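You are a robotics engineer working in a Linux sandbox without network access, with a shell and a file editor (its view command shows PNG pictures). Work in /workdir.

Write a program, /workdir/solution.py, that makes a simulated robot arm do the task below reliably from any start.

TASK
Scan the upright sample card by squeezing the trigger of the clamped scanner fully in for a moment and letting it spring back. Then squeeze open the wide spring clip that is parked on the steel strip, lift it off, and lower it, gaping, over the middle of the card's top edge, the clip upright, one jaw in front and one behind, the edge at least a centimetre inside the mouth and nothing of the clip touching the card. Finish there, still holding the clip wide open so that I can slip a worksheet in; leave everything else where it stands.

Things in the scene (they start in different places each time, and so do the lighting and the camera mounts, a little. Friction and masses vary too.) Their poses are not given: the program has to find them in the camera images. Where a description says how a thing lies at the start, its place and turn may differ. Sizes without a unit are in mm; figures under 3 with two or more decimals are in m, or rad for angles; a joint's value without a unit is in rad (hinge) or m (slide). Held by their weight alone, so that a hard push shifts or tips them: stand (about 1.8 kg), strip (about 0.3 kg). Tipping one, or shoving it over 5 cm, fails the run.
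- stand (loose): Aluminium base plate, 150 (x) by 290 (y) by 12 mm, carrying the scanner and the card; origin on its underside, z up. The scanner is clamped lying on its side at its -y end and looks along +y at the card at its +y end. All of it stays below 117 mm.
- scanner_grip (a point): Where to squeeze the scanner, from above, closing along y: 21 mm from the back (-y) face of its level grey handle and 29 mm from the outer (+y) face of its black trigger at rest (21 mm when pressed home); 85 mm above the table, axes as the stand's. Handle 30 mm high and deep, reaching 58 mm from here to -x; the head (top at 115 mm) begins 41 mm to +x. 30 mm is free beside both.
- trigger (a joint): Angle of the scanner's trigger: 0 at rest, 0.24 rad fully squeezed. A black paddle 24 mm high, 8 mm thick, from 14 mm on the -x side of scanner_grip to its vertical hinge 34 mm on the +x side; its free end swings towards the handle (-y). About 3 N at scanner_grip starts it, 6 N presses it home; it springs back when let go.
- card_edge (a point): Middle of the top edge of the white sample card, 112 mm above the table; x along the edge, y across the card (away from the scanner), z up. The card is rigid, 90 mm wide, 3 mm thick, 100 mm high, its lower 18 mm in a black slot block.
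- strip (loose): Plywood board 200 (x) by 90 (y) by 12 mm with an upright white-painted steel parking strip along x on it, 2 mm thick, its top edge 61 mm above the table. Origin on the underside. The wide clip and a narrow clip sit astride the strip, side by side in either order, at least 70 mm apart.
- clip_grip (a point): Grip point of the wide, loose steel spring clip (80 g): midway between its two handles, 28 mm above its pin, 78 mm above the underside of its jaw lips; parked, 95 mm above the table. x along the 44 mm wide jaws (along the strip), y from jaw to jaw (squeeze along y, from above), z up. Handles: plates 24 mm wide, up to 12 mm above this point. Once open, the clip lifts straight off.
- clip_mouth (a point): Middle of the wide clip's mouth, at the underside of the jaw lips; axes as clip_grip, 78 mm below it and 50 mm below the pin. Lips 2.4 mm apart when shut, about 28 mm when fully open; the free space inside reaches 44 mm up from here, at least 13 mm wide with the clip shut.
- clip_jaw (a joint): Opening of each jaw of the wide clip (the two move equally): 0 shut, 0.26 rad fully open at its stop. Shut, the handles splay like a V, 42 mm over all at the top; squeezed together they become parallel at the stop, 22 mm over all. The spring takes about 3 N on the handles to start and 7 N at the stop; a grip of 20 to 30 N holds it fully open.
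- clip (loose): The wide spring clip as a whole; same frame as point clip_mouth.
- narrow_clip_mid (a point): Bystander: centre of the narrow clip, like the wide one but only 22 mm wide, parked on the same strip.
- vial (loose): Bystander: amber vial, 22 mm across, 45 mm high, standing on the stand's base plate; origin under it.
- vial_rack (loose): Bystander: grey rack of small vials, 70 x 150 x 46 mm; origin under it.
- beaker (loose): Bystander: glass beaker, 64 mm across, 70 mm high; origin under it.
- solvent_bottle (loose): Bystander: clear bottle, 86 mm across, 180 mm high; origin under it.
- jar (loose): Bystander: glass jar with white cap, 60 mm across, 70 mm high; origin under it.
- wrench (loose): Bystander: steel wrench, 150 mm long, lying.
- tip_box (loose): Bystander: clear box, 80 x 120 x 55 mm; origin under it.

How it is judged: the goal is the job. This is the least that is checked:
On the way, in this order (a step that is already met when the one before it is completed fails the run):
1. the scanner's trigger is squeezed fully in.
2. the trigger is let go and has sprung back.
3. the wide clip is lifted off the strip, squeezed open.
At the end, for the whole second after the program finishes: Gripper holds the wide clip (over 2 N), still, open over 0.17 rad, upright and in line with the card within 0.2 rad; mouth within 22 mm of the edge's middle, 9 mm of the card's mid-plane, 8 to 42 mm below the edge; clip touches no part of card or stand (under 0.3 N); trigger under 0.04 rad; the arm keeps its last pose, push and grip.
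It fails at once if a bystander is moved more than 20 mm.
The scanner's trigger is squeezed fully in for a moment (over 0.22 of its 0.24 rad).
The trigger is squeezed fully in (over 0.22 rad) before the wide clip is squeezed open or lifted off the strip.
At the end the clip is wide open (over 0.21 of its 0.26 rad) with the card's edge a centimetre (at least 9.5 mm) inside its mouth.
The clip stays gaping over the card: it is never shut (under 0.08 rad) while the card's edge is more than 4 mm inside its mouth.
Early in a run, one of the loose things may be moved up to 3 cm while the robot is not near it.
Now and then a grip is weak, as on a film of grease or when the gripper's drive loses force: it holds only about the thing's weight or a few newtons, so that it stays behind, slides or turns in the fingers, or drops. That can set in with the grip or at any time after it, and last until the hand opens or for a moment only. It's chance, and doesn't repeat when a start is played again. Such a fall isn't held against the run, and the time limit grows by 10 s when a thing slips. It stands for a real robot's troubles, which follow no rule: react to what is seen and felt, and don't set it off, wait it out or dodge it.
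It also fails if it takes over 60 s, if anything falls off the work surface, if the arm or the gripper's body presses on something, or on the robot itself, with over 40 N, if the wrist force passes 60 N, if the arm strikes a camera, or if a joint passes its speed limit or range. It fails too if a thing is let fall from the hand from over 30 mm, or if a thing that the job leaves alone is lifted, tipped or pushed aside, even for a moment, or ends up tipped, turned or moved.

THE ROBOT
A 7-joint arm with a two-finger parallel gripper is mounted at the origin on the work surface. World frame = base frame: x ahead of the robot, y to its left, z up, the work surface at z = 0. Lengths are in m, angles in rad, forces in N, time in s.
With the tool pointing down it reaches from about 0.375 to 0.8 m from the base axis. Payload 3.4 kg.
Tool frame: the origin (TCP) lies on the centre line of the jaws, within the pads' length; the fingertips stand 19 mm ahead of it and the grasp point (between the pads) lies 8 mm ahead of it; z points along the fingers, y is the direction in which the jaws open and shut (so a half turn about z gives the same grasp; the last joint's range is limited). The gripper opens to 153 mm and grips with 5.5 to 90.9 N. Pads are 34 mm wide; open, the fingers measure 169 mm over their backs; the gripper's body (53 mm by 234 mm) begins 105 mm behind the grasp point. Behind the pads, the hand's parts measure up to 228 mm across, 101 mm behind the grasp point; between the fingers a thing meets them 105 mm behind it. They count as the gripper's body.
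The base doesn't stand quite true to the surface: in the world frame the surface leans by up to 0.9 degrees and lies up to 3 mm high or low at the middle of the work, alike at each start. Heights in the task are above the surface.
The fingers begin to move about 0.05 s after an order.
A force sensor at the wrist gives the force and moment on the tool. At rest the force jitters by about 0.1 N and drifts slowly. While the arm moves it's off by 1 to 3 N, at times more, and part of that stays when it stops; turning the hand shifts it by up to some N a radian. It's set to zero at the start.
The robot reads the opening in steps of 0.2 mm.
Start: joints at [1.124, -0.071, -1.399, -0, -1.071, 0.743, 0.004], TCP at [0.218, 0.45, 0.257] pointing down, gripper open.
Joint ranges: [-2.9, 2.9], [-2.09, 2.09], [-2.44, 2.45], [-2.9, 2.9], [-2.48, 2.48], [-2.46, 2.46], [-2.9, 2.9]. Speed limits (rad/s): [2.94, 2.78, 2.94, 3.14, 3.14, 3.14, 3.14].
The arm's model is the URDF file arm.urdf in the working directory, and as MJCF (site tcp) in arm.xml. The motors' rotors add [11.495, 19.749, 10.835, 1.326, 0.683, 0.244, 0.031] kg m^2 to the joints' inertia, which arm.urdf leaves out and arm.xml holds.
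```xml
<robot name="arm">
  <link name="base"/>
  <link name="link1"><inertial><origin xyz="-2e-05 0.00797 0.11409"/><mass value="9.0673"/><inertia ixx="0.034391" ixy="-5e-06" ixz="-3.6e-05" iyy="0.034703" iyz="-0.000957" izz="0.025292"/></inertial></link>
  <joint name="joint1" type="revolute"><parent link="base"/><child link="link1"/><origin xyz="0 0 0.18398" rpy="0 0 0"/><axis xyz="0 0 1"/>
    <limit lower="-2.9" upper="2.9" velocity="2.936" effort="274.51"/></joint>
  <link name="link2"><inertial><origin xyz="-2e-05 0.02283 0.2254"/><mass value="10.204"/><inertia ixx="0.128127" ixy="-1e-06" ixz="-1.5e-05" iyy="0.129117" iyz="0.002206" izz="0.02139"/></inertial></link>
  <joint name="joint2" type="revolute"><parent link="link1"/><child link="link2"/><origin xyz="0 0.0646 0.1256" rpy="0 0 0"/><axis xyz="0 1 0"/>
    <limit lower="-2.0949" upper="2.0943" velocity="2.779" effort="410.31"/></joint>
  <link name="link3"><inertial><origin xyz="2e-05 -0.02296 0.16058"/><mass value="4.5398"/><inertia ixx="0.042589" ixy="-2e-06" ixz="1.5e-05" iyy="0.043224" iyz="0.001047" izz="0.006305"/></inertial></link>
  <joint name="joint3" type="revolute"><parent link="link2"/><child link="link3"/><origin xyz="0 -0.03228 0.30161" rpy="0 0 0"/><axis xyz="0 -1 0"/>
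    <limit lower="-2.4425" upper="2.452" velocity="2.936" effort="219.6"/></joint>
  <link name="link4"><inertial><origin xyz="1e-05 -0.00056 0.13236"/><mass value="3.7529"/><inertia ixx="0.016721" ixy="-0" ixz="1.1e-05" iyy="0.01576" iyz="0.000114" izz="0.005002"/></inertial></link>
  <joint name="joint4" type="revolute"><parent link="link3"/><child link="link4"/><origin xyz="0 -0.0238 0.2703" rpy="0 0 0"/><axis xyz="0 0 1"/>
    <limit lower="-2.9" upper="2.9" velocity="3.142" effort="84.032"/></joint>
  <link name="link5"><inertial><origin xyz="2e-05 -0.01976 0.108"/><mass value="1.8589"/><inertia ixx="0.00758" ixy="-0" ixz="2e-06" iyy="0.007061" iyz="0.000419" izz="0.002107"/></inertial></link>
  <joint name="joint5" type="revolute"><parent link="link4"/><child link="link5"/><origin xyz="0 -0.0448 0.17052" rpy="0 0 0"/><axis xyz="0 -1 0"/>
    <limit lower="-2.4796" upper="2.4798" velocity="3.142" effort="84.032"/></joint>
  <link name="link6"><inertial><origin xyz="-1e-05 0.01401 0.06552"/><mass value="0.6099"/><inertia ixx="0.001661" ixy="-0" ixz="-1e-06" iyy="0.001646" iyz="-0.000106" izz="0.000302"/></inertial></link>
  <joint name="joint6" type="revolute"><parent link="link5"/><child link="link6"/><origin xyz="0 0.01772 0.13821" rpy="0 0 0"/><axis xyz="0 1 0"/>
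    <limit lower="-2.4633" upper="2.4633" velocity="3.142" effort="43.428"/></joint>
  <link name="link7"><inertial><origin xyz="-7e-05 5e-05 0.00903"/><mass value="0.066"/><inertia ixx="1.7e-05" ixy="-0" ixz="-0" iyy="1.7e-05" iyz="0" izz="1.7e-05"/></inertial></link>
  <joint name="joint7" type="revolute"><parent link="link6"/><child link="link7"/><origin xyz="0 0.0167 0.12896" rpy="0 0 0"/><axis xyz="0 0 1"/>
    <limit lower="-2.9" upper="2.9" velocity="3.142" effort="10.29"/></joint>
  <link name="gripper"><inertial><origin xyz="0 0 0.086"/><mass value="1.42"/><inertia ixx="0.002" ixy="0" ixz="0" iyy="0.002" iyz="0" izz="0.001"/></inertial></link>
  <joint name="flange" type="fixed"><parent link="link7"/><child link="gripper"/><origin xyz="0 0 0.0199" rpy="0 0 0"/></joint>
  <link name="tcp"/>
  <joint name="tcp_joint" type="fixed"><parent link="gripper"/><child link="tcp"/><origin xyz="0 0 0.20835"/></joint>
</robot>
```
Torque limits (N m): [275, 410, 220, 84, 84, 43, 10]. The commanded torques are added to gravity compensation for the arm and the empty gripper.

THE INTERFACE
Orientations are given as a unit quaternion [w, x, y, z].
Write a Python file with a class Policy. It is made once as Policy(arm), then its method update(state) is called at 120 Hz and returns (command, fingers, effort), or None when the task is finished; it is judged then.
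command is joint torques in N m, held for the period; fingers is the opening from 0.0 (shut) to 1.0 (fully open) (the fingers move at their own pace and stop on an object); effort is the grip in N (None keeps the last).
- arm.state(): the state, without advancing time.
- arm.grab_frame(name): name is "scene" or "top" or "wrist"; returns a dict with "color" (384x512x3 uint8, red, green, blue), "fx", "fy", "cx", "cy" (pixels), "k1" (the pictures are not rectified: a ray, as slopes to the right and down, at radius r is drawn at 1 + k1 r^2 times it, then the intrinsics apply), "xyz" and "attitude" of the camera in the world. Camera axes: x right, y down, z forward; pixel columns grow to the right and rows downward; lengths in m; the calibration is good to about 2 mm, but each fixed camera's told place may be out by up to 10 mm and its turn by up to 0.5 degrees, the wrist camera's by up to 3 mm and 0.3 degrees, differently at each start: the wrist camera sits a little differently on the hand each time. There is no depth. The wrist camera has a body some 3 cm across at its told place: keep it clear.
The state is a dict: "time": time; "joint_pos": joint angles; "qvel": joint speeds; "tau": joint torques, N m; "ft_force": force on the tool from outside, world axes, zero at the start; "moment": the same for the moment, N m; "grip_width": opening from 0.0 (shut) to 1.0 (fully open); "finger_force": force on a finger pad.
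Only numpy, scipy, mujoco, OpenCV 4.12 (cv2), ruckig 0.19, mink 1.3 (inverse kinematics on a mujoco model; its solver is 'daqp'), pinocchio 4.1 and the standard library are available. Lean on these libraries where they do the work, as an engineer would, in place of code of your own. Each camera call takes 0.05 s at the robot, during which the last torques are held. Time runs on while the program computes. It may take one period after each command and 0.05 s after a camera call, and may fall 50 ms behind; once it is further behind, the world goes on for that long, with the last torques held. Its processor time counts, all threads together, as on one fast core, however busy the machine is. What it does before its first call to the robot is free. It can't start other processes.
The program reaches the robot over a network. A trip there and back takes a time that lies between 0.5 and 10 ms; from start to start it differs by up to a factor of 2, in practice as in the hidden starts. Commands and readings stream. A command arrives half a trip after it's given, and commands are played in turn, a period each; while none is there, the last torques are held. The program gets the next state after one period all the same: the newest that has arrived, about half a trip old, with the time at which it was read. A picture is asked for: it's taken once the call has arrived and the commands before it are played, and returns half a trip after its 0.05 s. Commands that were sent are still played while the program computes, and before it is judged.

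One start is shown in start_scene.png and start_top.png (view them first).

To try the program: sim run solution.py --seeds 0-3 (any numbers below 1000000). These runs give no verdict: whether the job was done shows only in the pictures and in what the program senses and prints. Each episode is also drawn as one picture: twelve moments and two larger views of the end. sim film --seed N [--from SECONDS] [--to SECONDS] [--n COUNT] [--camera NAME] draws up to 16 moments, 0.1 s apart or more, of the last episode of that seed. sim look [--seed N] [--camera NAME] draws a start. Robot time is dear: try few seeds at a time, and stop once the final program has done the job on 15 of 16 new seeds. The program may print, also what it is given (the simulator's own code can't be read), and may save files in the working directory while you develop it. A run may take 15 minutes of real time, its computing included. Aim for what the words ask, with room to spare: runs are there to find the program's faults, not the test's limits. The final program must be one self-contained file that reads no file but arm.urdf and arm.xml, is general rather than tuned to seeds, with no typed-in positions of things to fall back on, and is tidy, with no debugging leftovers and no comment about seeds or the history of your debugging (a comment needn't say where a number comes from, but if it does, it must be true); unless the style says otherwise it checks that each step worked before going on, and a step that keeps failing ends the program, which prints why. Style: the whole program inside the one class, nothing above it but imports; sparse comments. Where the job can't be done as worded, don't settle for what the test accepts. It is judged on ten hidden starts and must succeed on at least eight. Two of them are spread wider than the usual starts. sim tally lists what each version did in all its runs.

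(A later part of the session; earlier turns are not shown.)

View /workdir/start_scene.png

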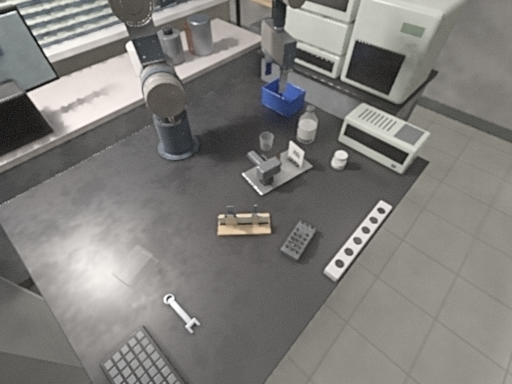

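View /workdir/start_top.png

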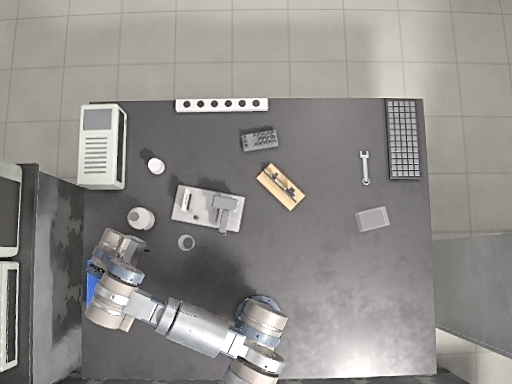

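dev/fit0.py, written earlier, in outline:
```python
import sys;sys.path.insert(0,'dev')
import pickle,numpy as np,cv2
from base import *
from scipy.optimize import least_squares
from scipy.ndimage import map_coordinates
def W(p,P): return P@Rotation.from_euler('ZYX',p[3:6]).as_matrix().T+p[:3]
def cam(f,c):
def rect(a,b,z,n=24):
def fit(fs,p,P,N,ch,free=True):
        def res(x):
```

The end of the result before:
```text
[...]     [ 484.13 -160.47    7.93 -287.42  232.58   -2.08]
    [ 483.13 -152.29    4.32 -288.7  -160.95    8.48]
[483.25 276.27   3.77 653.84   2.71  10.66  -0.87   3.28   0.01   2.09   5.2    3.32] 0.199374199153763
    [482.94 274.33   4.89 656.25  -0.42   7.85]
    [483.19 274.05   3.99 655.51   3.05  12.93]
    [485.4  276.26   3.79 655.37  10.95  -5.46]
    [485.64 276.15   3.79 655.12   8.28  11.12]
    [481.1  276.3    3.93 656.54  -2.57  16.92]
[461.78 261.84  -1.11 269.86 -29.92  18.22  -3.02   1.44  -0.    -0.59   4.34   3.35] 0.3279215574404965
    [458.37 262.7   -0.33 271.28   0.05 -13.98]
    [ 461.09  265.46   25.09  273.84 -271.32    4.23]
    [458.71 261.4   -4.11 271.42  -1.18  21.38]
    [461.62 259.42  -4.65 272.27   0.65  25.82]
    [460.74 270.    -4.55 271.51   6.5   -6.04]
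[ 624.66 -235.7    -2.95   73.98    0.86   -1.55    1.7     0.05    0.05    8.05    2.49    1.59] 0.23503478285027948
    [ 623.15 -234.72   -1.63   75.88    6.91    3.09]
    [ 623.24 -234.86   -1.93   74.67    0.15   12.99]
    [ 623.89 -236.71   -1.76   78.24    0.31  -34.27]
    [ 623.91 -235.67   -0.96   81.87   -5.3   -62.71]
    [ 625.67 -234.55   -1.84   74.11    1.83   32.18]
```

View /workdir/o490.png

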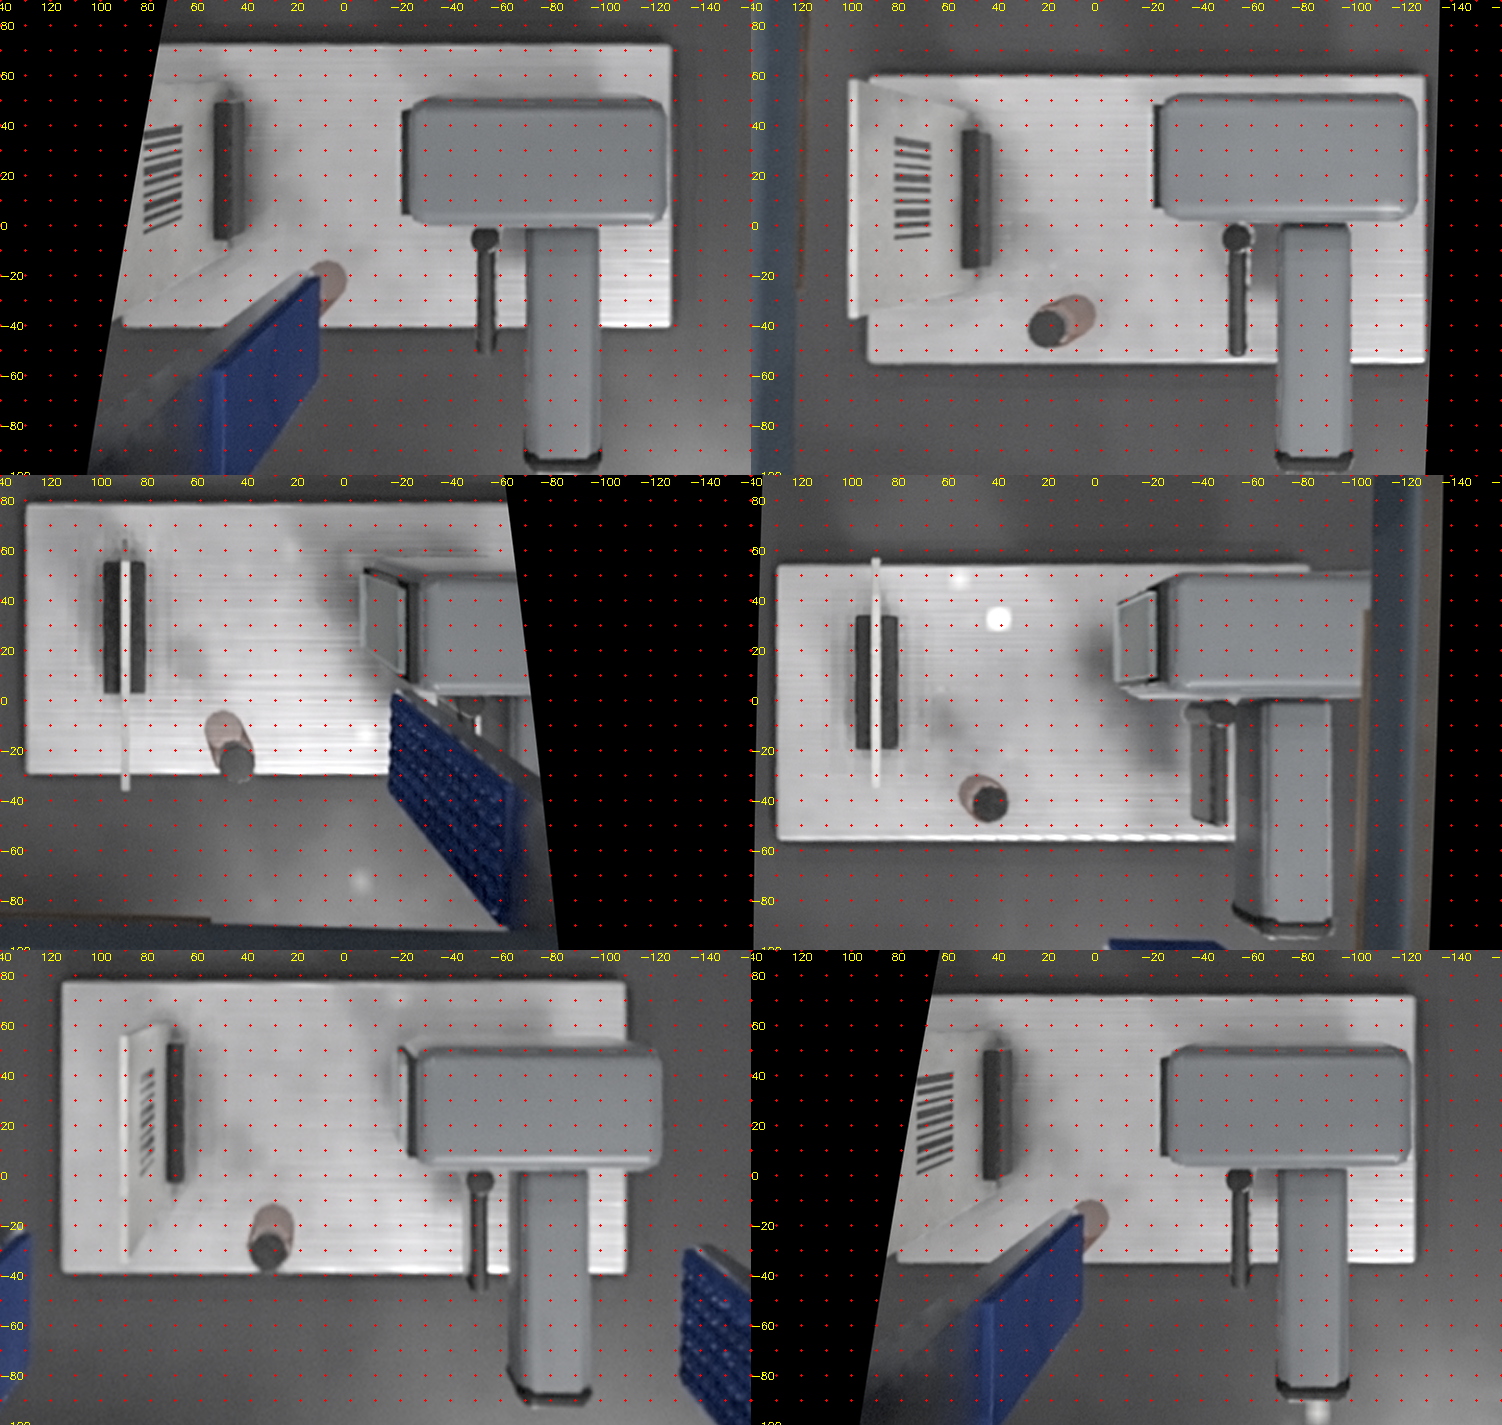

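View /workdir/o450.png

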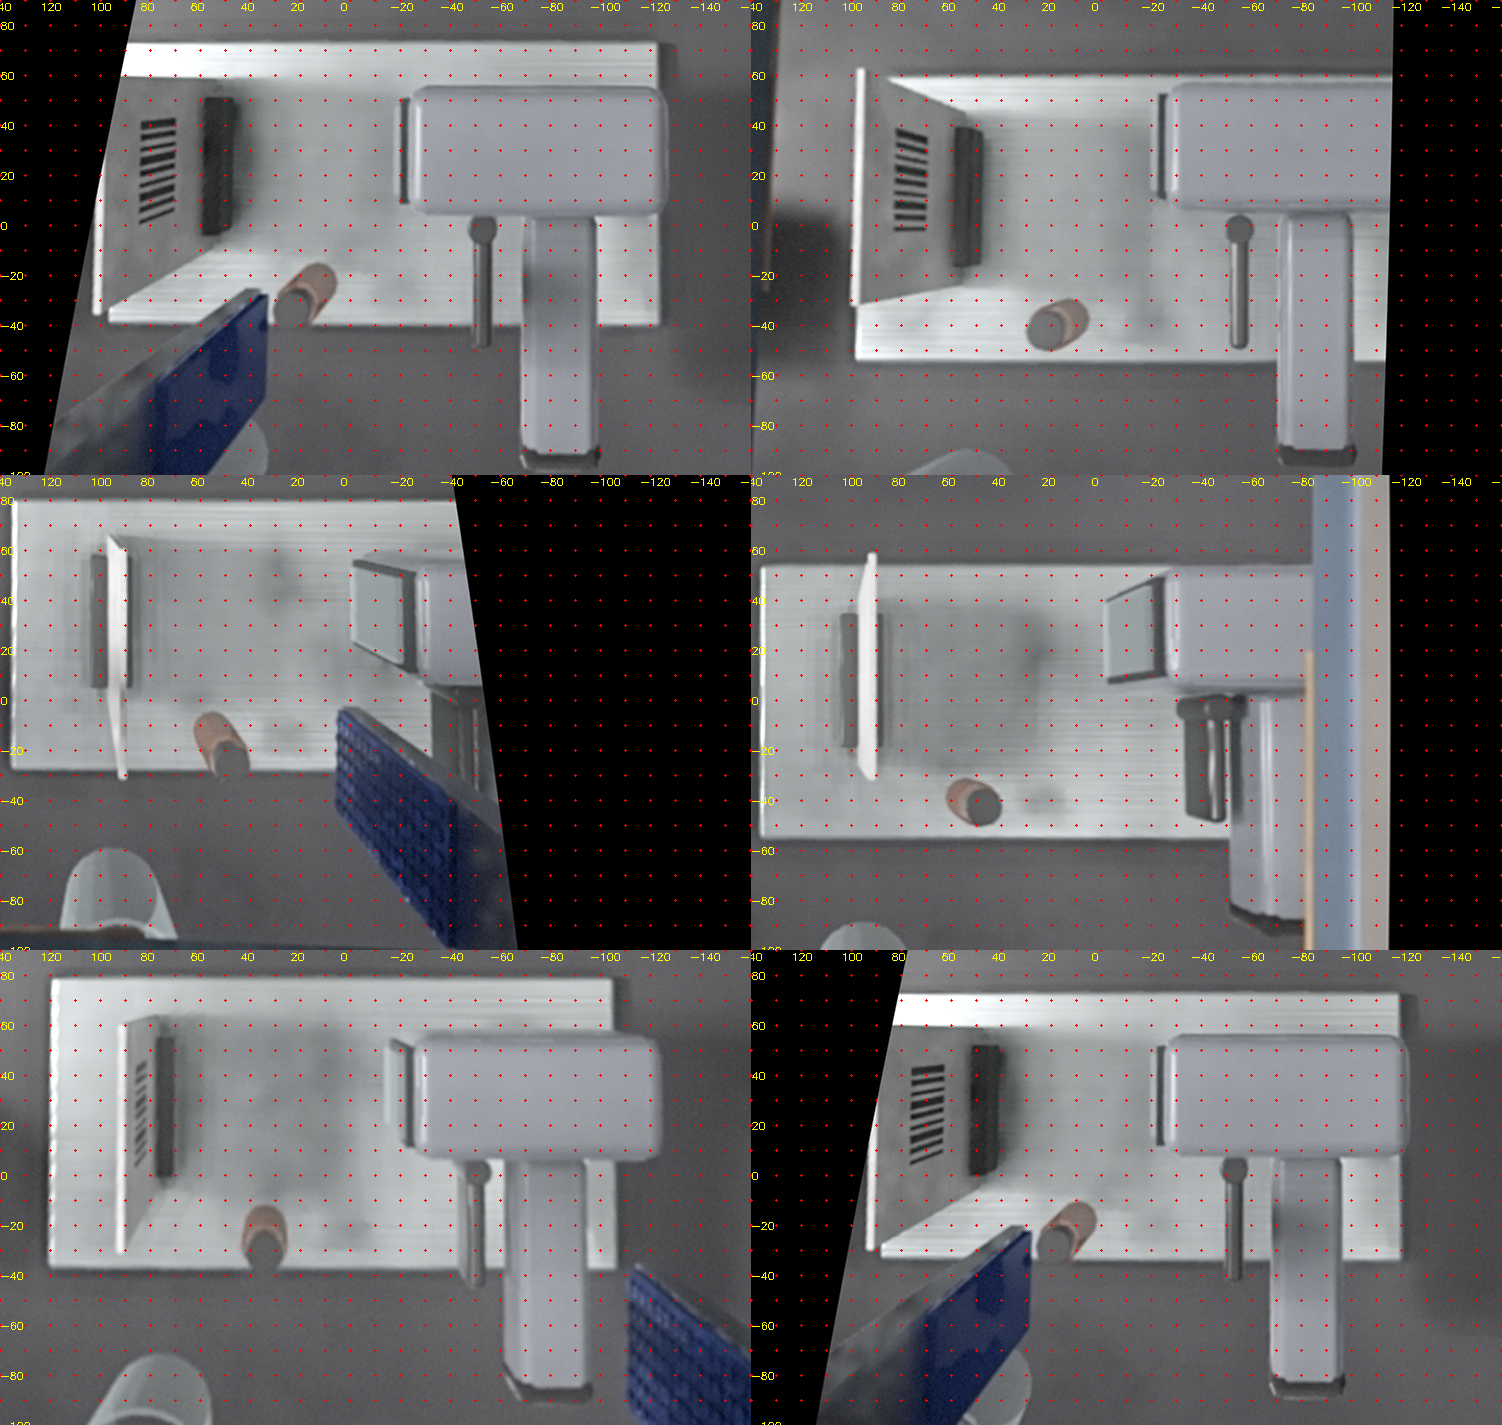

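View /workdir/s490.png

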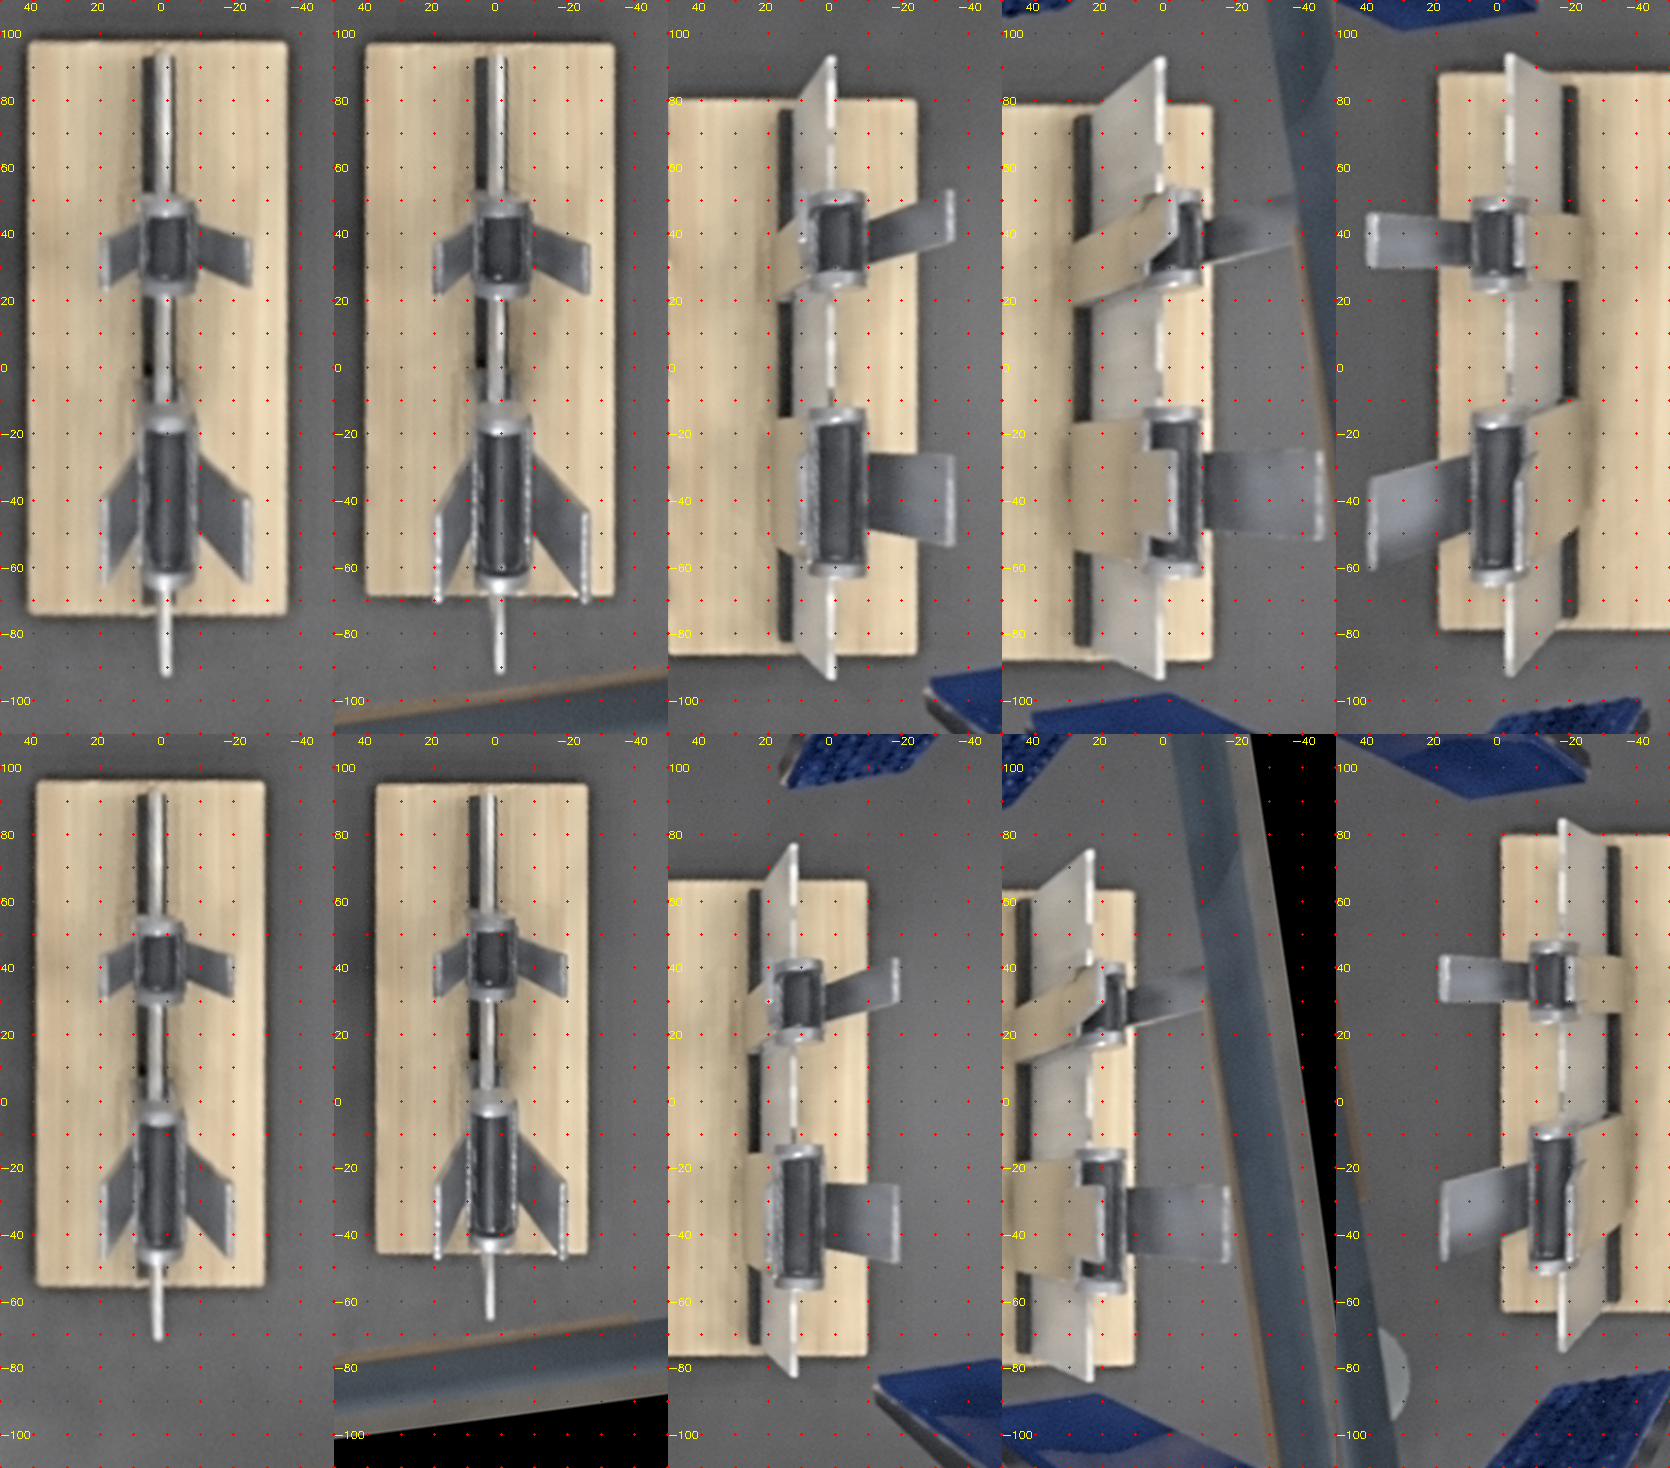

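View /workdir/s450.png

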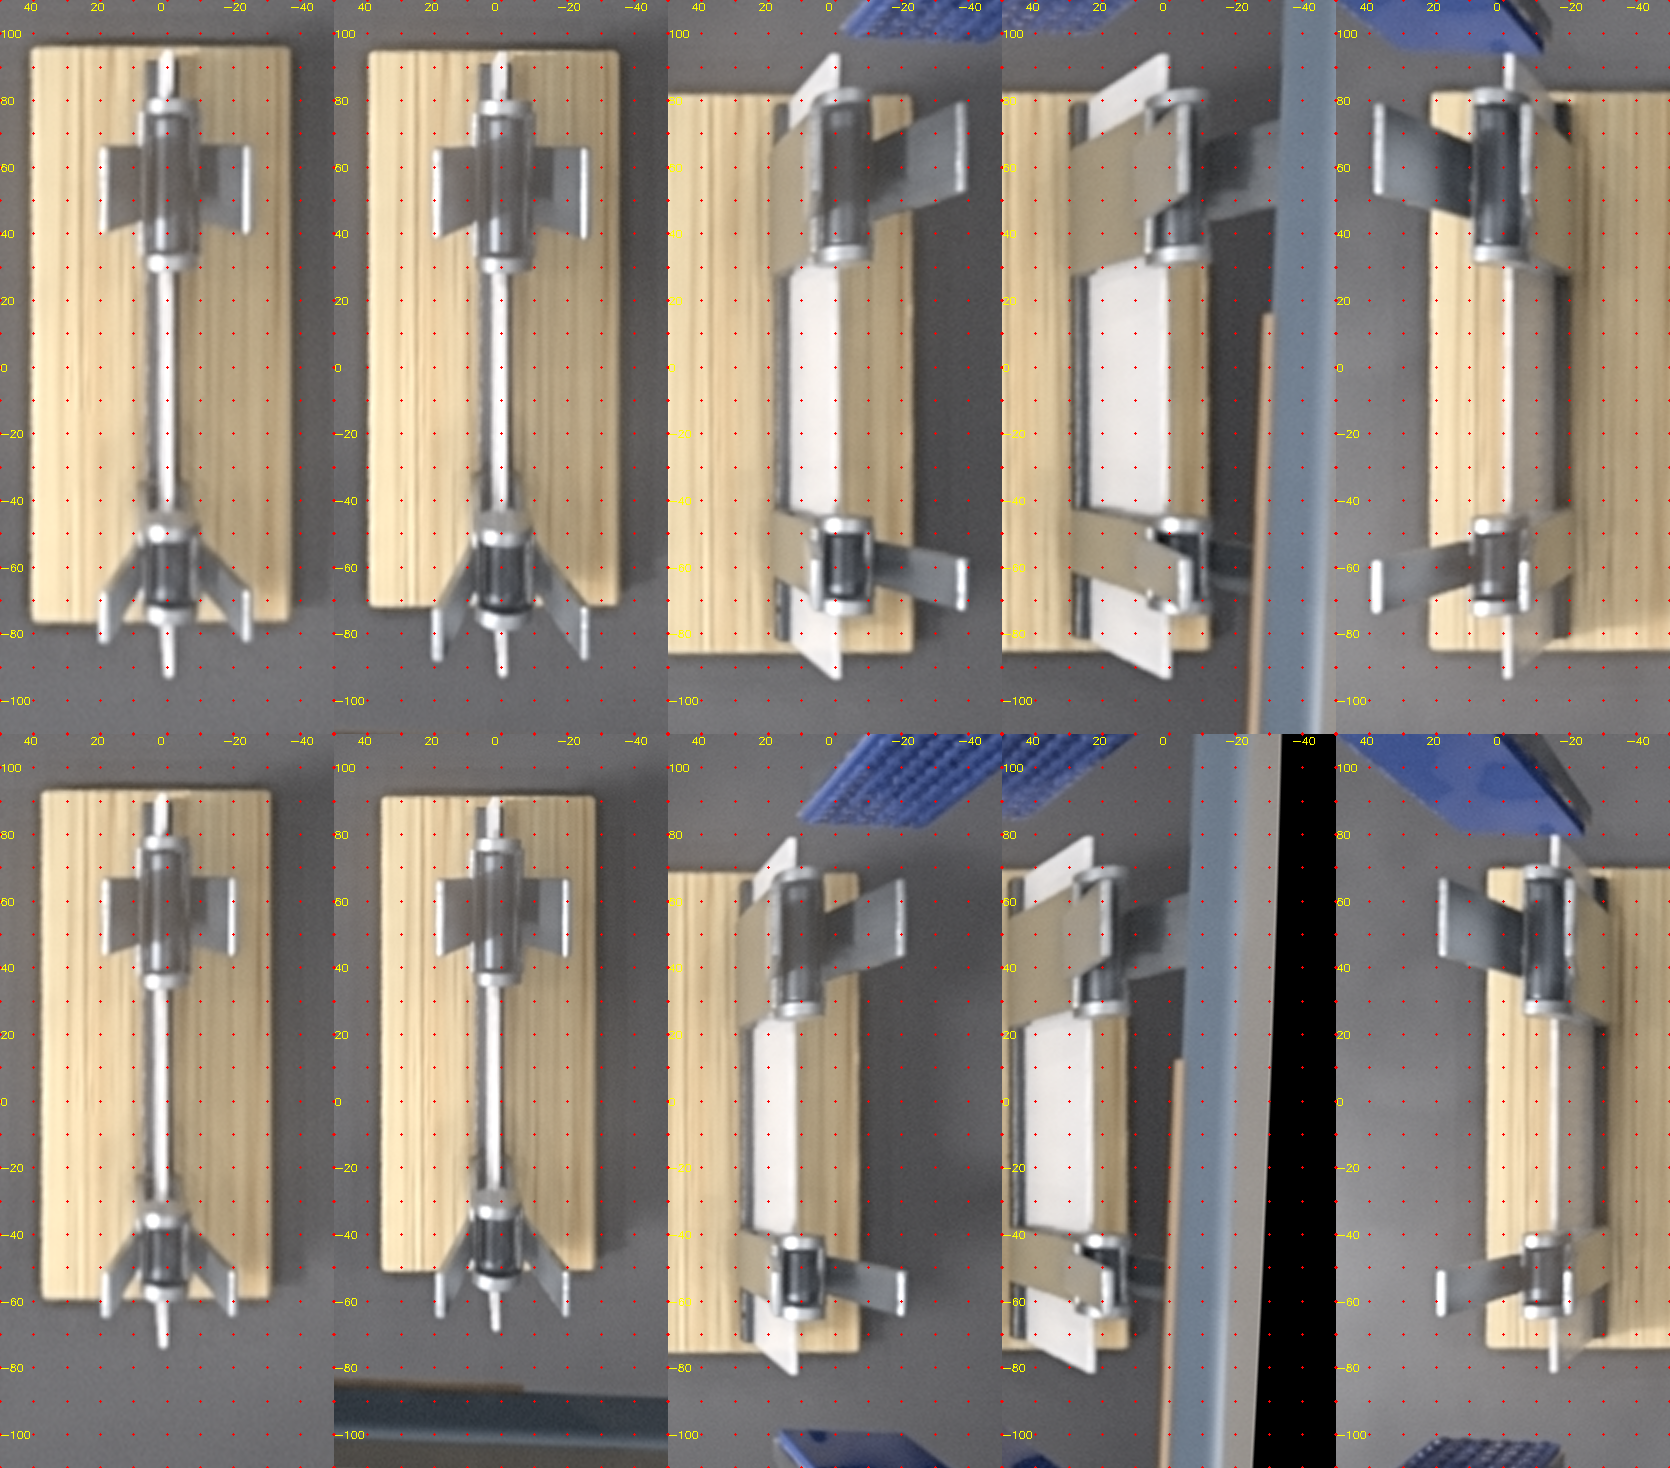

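```bash
cd /workdir; cat > dev/t.py <<'E'
from fit0 import *
out=pickle.load(open('data/fit0.pkl','rb'));x,y=out[490]
pics,L=pickle.load(open(f'data/ex1_490.pkl','rb'))
a=np.hstack([ortho(pics[k],x,z,(-.05,.07),(.06,.12),.0002) for k,z in ((4,.03),(5,.03),(4,.112),(5,.112),(2,.112))])
b=np.hstack([ortho(pics[k],x,z,(-.105,.015),(-.105,-.03),.0002) for k,z in ((3,.097),(6,.097),(2,.097),(3,.1))])
cv2.imwrite('m.png',np.vstack([a[:600,:1500],b[:600,:1500]]))
E
python dev/t.py
```

View /workdir/m.png

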